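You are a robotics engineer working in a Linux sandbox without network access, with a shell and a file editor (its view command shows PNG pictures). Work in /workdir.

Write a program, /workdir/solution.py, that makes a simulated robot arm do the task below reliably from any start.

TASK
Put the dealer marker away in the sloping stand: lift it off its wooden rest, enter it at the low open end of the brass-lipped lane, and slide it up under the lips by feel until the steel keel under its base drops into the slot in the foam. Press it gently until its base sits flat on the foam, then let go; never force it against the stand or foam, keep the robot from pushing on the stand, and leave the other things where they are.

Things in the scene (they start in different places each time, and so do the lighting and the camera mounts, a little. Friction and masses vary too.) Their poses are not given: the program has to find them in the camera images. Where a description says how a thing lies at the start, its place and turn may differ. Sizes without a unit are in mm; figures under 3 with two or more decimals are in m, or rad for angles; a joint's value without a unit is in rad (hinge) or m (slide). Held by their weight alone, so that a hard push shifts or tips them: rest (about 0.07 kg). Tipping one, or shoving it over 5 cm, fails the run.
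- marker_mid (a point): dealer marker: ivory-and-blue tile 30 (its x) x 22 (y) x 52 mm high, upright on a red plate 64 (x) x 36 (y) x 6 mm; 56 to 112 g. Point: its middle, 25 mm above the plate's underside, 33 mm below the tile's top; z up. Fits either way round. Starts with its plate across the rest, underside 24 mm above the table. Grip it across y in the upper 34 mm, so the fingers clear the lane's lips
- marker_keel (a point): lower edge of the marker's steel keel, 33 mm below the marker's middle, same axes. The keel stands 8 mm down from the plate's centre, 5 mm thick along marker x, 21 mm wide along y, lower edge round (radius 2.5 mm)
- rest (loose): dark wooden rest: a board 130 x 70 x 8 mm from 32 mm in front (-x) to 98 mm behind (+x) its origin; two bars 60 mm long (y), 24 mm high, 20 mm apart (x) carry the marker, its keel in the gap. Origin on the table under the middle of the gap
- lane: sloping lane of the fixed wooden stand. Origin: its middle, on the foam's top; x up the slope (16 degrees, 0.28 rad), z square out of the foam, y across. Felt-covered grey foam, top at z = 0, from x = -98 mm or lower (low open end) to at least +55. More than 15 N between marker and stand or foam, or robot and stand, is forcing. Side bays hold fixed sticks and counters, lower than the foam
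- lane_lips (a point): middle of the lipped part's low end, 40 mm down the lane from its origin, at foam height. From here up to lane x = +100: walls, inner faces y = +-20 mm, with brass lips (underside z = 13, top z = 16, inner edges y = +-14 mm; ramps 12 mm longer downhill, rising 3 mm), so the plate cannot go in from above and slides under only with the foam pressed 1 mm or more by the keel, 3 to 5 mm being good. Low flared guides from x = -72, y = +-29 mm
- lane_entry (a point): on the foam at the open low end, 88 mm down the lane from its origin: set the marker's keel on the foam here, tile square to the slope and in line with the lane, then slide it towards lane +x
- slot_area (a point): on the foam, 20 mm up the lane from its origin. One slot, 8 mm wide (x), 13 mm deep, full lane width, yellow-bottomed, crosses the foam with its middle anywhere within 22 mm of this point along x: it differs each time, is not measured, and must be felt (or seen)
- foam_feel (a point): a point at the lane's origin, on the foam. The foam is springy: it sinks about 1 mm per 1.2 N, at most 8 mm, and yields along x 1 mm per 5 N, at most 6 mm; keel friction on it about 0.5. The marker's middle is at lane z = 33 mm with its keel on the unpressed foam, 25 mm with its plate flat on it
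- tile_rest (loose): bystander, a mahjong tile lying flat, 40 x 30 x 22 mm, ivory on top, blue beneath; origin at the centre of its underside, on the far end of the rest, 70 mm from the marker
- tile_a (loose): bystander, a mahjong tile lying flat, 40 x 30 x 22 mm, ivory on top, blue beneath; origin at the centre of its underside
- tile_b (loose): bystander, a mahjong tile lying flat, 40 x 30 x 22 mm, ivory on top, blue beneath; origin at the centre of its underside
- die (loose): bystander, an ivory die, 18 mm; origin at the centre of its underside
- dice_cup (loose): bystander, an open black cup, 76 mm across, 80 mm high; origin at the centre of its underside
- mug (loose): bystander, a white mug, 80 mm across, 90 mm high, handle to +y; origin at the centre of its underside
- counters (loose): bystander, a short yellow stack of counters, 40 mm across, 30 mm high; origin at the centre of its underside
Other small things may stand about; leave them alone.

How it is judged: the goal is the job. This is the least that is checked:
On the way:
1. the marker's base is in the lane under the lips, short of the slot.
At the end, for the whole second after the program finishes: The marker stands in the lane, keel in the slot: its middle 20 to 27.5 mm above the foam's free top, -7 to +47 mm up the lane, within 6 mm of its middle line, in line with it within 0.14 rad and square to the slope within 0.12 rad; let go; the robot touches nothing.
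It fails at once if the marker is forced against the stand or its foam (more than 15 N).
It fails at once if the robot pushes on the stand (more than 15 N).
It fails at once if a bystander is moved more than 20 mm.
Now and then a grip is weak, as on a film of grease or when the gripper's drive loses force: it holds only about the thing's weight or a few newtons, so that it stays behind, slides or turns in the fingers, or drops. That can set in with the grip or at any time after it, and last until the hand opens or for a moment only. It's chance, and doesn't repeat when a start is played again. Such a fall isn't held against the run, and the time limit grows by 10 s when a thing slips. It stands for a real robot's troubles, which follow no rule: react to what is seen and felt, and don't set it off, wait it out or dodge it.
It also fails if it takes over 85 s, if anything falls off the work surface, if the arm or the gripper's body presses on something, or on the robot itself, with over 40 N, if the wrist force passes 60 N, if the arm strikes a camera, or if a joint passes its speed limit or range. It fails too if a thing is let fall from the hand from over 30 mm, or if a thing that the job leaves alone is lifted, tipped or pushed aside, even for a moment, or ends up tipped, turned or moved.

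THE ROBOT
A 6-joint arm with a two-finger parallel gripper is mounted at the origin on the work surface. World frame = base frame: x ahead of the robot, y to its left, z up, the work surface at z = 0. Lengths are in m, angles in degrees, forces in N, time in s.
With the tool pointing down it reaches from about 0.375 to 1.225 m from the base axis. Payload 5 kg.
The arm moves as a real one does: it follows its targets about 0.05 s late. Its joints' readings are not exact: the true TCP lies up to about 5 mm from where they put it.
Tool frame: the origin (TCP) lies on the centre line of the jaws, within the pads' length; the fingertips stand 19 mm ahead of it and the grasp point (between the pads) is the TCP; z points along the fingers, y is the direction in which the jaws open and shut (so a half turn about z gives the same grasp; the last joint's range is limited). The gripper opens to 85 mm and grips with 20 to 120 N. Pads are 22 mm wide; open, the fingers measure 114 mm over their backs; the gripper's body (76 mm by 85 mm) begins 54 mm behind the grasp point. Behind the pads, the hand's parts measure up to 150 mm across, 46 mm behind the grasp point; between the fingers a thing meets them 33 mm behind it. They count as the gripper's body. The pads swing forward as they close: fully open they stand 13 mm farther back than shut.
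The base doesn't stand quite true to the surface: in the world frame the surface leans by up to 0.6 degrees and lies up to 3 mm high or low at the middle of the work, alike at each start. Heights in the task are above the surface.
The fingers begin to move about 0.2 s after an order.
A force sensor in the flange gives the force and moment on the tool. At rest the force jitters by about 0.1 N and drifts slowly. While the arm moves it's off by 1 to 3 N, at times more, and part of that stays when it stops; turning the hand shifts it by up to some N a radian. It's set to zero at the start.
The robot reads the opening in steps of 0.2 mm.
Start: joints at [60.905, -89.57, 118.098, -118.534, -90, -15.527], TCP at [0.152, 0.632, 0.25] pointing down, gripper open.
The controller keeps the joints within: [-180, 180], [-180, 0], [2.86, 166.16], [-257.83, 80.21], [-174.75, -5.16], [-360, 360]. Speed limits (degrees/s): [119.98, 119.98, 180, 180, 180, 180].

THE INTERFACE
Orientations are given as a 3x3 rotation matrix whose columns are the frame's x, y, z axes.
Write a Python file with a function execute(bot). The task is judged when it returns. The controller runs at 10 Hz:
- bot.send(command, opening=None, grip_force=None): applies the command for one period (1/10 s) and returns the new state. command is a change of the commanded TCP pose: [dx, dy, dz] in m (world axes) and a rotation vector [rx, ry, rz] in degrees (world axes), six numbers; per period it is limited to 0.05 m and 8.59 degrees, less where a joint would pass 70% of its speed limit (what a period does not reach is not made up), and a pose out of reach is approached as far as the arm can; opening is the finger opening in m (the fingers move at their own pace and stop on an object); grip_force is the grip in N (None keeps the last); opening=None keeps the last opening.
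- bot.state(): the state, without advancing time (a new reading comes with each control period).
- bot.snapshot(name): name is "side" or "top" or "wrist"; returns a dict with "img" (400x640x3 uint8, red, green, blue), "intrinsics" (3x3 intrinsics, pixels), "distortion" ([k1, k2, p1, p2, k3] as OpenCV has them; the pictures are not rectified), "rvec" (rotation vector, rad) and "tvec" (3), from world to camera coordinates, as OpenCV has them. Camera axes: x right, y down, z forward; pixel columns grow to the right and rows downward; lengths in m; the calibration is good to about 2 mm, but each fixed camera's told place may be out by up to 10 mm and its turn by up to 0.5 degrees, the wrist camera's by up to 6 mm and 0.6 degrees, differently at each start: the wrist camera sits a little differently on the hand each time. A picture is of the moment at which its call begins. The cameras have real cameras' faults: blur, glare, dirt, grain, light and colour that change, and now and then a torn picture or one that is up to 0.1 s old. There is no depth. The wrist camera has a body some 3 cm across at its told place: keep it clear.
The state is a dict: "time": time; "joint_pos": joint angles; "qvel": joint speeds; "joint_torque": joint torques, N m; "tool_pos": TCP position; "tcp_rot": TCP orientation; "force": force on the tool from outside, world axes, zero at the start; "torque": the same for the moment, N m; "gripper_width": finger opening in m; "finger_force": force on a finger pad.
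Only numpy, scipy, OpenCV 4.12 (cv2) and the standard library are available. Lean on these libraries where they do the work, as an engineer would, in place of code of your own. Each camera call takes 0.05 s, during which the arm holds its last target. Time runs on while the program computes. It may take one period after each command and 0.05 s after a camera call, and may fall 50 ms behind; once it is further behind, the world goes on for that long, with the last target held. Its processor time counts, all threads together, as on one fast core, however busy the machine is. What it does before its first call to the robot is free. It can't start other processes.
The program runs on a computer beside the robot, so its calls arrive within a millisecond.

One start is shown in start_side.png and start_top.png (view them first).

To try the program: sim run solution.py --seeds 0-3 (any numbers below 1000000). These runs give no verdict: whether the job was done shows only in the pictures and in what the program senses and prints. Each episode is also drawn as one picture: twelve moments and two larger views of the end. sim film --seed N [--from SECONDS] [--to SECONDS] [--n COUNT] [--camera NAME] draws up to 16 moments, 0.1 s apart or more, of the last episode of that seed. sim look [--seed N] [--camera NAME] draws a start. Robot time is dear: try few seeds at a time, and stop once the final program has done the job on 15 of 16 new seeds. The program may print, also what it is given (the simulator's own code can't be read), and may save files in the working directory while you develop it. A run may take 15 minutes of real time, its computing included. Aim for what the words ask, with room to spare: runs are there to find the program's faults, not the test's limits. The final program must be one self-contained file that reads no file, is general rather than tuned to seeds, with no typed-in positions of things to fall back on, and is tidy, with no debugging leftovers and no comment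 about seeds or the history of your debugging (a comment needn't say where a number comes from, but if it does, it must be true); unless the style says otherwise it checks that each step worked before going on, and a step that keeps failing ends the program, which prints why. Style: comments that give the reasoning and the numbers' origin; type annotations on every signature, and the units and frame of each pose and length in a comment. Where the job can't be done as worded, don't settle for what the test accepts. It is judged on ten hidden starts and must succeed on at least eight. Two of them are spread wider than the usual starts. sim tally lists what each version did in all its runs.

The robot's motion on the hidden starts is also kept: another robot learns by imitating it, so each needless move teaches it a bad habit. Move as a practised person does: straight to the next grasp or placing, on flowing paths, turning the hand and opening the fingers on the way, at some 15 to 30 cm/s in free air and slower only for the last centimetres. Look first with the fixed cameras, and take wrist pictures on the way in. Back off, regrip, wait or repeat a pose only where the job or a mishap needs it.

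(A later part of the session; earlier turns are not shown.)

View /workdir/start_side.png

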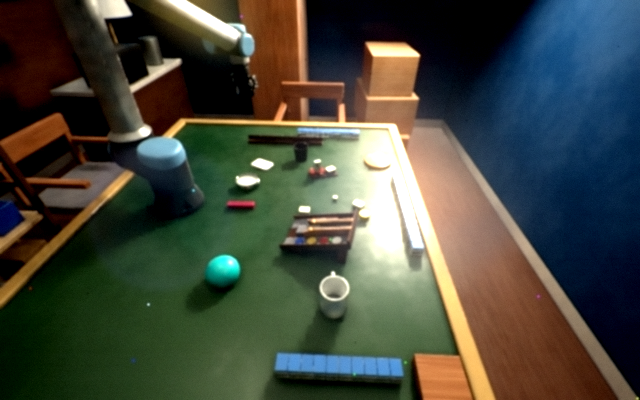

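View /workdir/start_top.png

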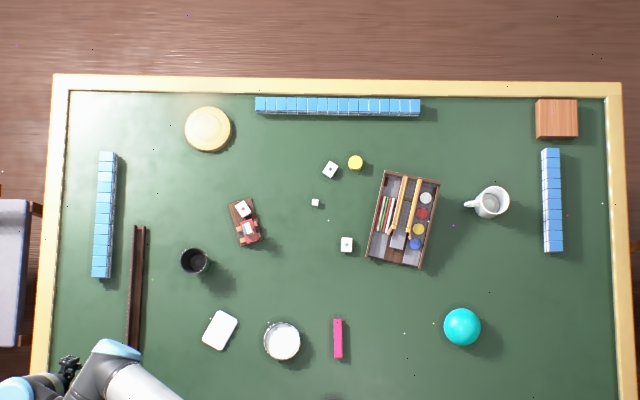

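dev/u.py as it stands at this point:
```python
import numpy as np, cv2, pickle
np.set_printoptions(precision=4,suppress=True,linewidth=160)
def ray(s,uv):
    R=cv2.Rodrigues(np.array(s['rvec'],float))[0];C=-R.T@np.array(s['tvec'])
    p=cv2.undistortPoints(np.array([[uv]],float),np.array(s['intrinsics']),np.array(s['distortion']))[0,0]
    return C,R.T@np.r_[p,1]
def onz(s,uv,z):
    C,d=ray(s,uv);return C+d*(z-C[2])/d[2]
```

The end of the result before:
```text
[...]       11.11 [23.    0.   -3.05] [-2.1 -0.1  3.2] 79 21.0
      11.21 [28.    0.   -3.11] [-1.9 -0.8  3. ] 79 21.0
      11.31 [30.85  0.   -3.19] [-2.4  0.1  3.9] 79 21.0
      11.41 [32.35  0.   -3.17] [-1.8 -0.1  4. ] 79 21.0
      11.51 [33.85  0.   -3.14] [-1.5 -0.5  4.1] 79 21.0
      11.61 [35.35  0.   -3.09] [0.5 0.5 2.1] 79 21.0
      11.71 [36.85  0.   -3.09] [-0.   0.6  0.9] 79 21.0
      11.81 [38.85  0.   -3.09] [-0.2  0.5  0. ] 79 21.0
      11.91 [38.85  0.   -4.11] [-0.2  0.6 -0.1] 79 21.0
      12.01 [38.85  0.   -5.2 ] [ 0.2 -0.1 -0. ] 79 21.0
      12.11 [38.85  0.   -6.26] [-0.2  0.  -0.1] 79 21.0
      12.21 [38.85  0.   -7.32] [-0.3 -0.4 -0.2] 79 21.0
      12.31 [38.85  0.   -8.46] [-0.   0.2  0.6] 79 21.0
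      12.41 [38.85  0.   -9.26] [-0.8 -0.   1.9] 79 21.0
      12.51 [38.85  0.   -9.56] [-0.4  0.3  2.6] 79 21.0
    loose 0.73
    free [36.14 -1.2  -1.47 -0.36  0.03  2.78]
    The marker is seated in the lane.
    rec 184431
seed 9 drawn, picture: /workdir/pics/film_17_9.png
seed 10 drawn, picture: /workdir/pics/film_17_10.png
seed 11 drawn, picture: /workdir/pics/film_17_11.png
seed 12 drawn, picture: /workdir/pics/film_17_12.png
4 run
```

```bash
cd /workdir/dev; cat > t4.py <<'E'
from u import *
from full import *
l,sh=pickle.load(open('../data/r188213.pkl','rb'))
T=[s['img'][...,::-1] for n,s,_ in sh if n=='top']
cv2.imwrite('m.png',np.vstack([np.hstack(T[:2]),np.hstack(T[2:4])]))
ims=[]
for k,idx in ((188213,(-5,-3,-1)),(184975,(-5,-2,-1))):
    l,sh=pickle.load(open(f'../data/r{k}.pkl','rb'))
    ims.append(np.hstack([cv2.resize(sh[i][1]['img'][150:380,280:450,::-1],None,fx=3,fy=3,interpolation=cv2.INTER_CUBIC) for i in idx]))
cv2.imwrite('z.png',np.vstack(ims))
E
python3 t4.py
```

View /workdir/dev/m.png

View /workdir/dev/z.png

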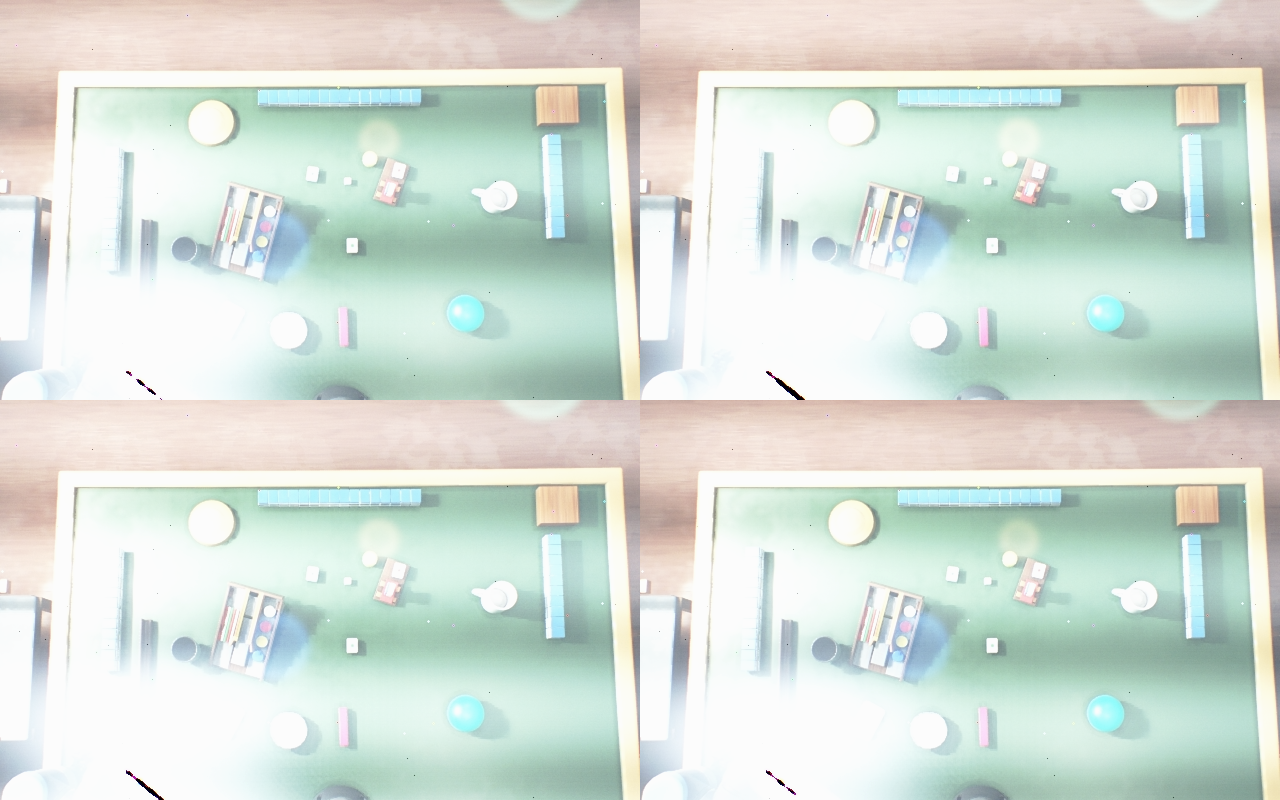

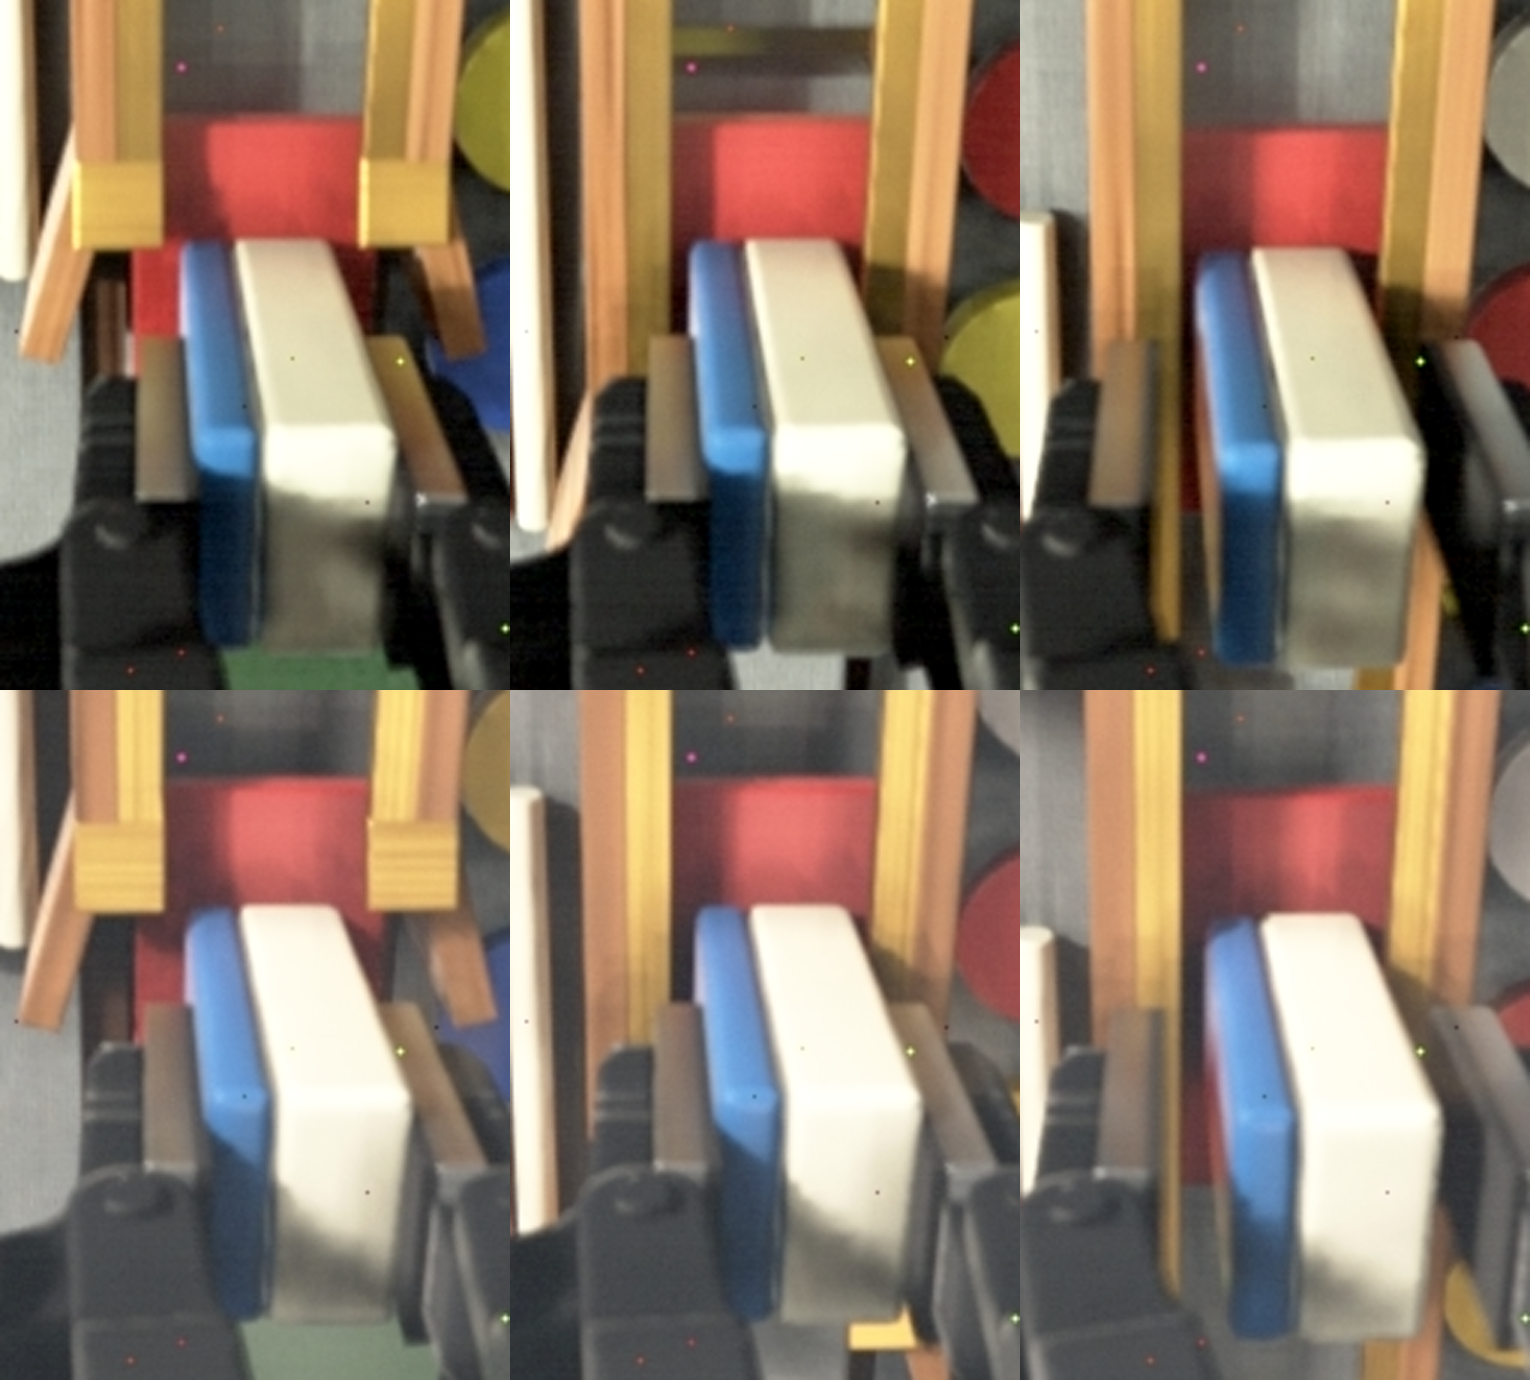

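```bash
cd /workdir; mkdir -p looks; for s in $(seq 100 147); do for c in top side; do f=$(sim look --seed $s --camera $c | sed 's/picture: //'); mv $f looks/${c}_$s.png; done; done; cd dev; cat > t5.py <<'E'
from u import *
from full import *
import time
g=pickle.load(open('../data/g0.pkl','rb'))
ims=[]
for k in range(100,148):
    s=dict(g['top'],img=np.ascontiguousarray(cv2.imread(f'../looks/top_{k}.png')[...,::-1]));v=View(s)
    L,a=find_from_above(v,pose((0,0,.073),0,-.28),STAND);M,b=find_from_above(v,pose((0,0,.024)),REST+marker_model(UP))
    print(k,round(a,2),round(b,2),L[:2,3],round(np.degrees(np.arctan2(L[1,0],L[0,0]))),M[:2,3],round(np.degrees(to_twist(M)[5])))
    im=s['img'][...,::-1].copy()
    for T,S in((L,STAND[:1]),(M,REST[:1])):
        for uv,_ in v.outlines(T,S): cv2.polylines(im,[np.round(uv).astype(np.int32)],True,(255,0,255))
    ims.append(im[120:310,175:495])
cv2.imwrite('m.png',np.vstack([np.hstack(ims[i:i+6]) for i in range(0,48,6)]))
E
python3 t5.py
```

View /workdir/dev/m.png

```text
100 0.74 0.79 [0.6302 0.1491] -17 [ 0.6442 -0.2144] 2
101 0.78 0.76 [ 0.4888 -0.1607] 2 [0.5189 0.1537] -2
102 0.73 0.8 [0.5244 0.2671] -8 [ 0.5567 -0.2082] 32
103 0.8 0.84 [ 0.4972 -0.158 ] 13 [0.5422 0.1312] -24
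104 0.76 0.78 [0.6353 0.2139] -13 [ 0.557  -0.2456] -13
105 0.72 0.84 [0.6321 0.2532] 2 [ 0.5432 -0.3115] -17
106 0.81 0.76 [ 0.5598 -0.2366] -2 [0.6515 0.2835] -37
107 0.76 0.79 [0.6411 0.2056] 7 [ 0.566  -0.2773] 13
108 0.75 0.77 [0.5112 0.1663] -4 [ 0.682  -0.1624] 23
109 0.76 0.76 [ 0.6329 -0.1526] -4 [0.6643 0.1682] -20
110 0.78 0.81 [ 0.6153 -0.0991] 0 [0.6015 0.3137] 27
111 0.74 0.8 [0.4825 0.2631] 7 [ 0.5975 -0.217 ] 15
112 0.77 0.71 [0.6099 0.1937] -15 [ 0.5017 -0.1935] 9
113 0.76 0.84 [0.5196 0.1721] 6 [ 0.6029 -0.1767] -28
114 0.77 0.73 [ 0.6248 -0.209 ] 6 [0.5881 0.1897] -9
115 0.79 0.68 [ 0.613  -0.1639] 13 [0.5592 0.1747] -5
116 0.65 0.74 [0.6038 0.2413] 17 [ 0.6738 -0.2436] -11
117 0.75 0.75 [0.619  0.1264] -4 [ 0.6097 -0.2864] -13
118 0.81 0.79 [ 0.4924 -0.2528] -11 [0.4927 0.1933] 30
119 0.64 0.86 [0.5904 0.1511] -11 [ 0.4986 -0.1677] -36
120 0.76 0.8 [0.6329 0.166 ] 7 [ 0.673  -0.1479] 24
121 0.72 0.76 [0.4739 0.2961] 4 [ 0.6421 -0.3098] 3
122 0.77 0.76 [0.6904 0.1531] -9 [ 0.5358 -0.1333] -26
123 0.77 0.78 [ 0.5293 -0.2951] -11 [0.4593 0.0697] -17
124 0.79 0.78 [ 0.5558 -0.1048] 9 [0.5248 0.1367] 4
125 0.69 0.78 [0.4991 0.2886] -11 [ 0.4969 -0.2966] 15
126 0.69 0.85 [0.5328 0.2729] 17 [ 0.6325 -0.2115] 28
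127 0.73 0.74 [0.59   0.1932] 15 [ 0.5219 -0.1936] 11
128 0.76 0.81 [ 0.5712 -0.2479] -2 [0.6401 0.2515] 36
129 0.79 0.74 [ 0.6054 -0.2707] 13 [0.4986 0.1705] 11
130 0.79 0.75 [ 0.4959 -0.3197] -4 [0.4875 0.1245] 9
131 0.74 0.8 [0.602  0.1176] -9 [ 0.5107 -0.2308] -19
132 0.8 0.74 [ 0.5004 -0.2054] 15 [0.6103 0.314 ] 40
133 0.73 0.77 [0.6098 0.2077] 4 [ 0.5    -0.3138] 0
134 0.79 0.79 [ 0.5566 -0.1974] 11 [0.4931 0.1389] 17
135 0.78 0.83 [0.4867 0.0905] 17 [ 0.5891 -0.2545] -26
136 0.71 0.81 [0.4599 0.3096] -4 [ 0.5824 -0.1535] 1
137 0.77 0.77 [0.5965 0.1007] 6 [ 0.4506 -0.2389] -2
138 0.79 0.84 [0.5199 0.133 ] 15 [ 0.644  -0.1884] -30
139 0.74 0.74 [0.5675 0.1787] -15 [ 0.6231 -0.142 ] -4
140 0.74 0.76 [0.5023 0.2274] -11 [ 0.6153 -0.2547] -11
141 0.79 0.83 [ 0.6166 -0.2427] -11 [0.6349 0.1705] -26
142 0.8 0.79 [ 0.5226 -0.1804] 15 [0.5613 0.2637] -20
143 0.75 0.82 [0.6249 0.1096] 7 [ 0.632  -0.1594] -19
144 0.79 0.66 [ 0.54   -0.2393] -13 [0.5737 0.1779] 19
145 0.75 0.76 [0.5253 0.1582] -8 [ 0.4942 -0.3137] 15
146 0.73 0.75 [0.5141 0.1636] -4 [ 0.6385 -0.2346] 5
147 0.78 0.73 [ 0.5975 -0.338 ] 2 [0.5697 0.3013] -5
```

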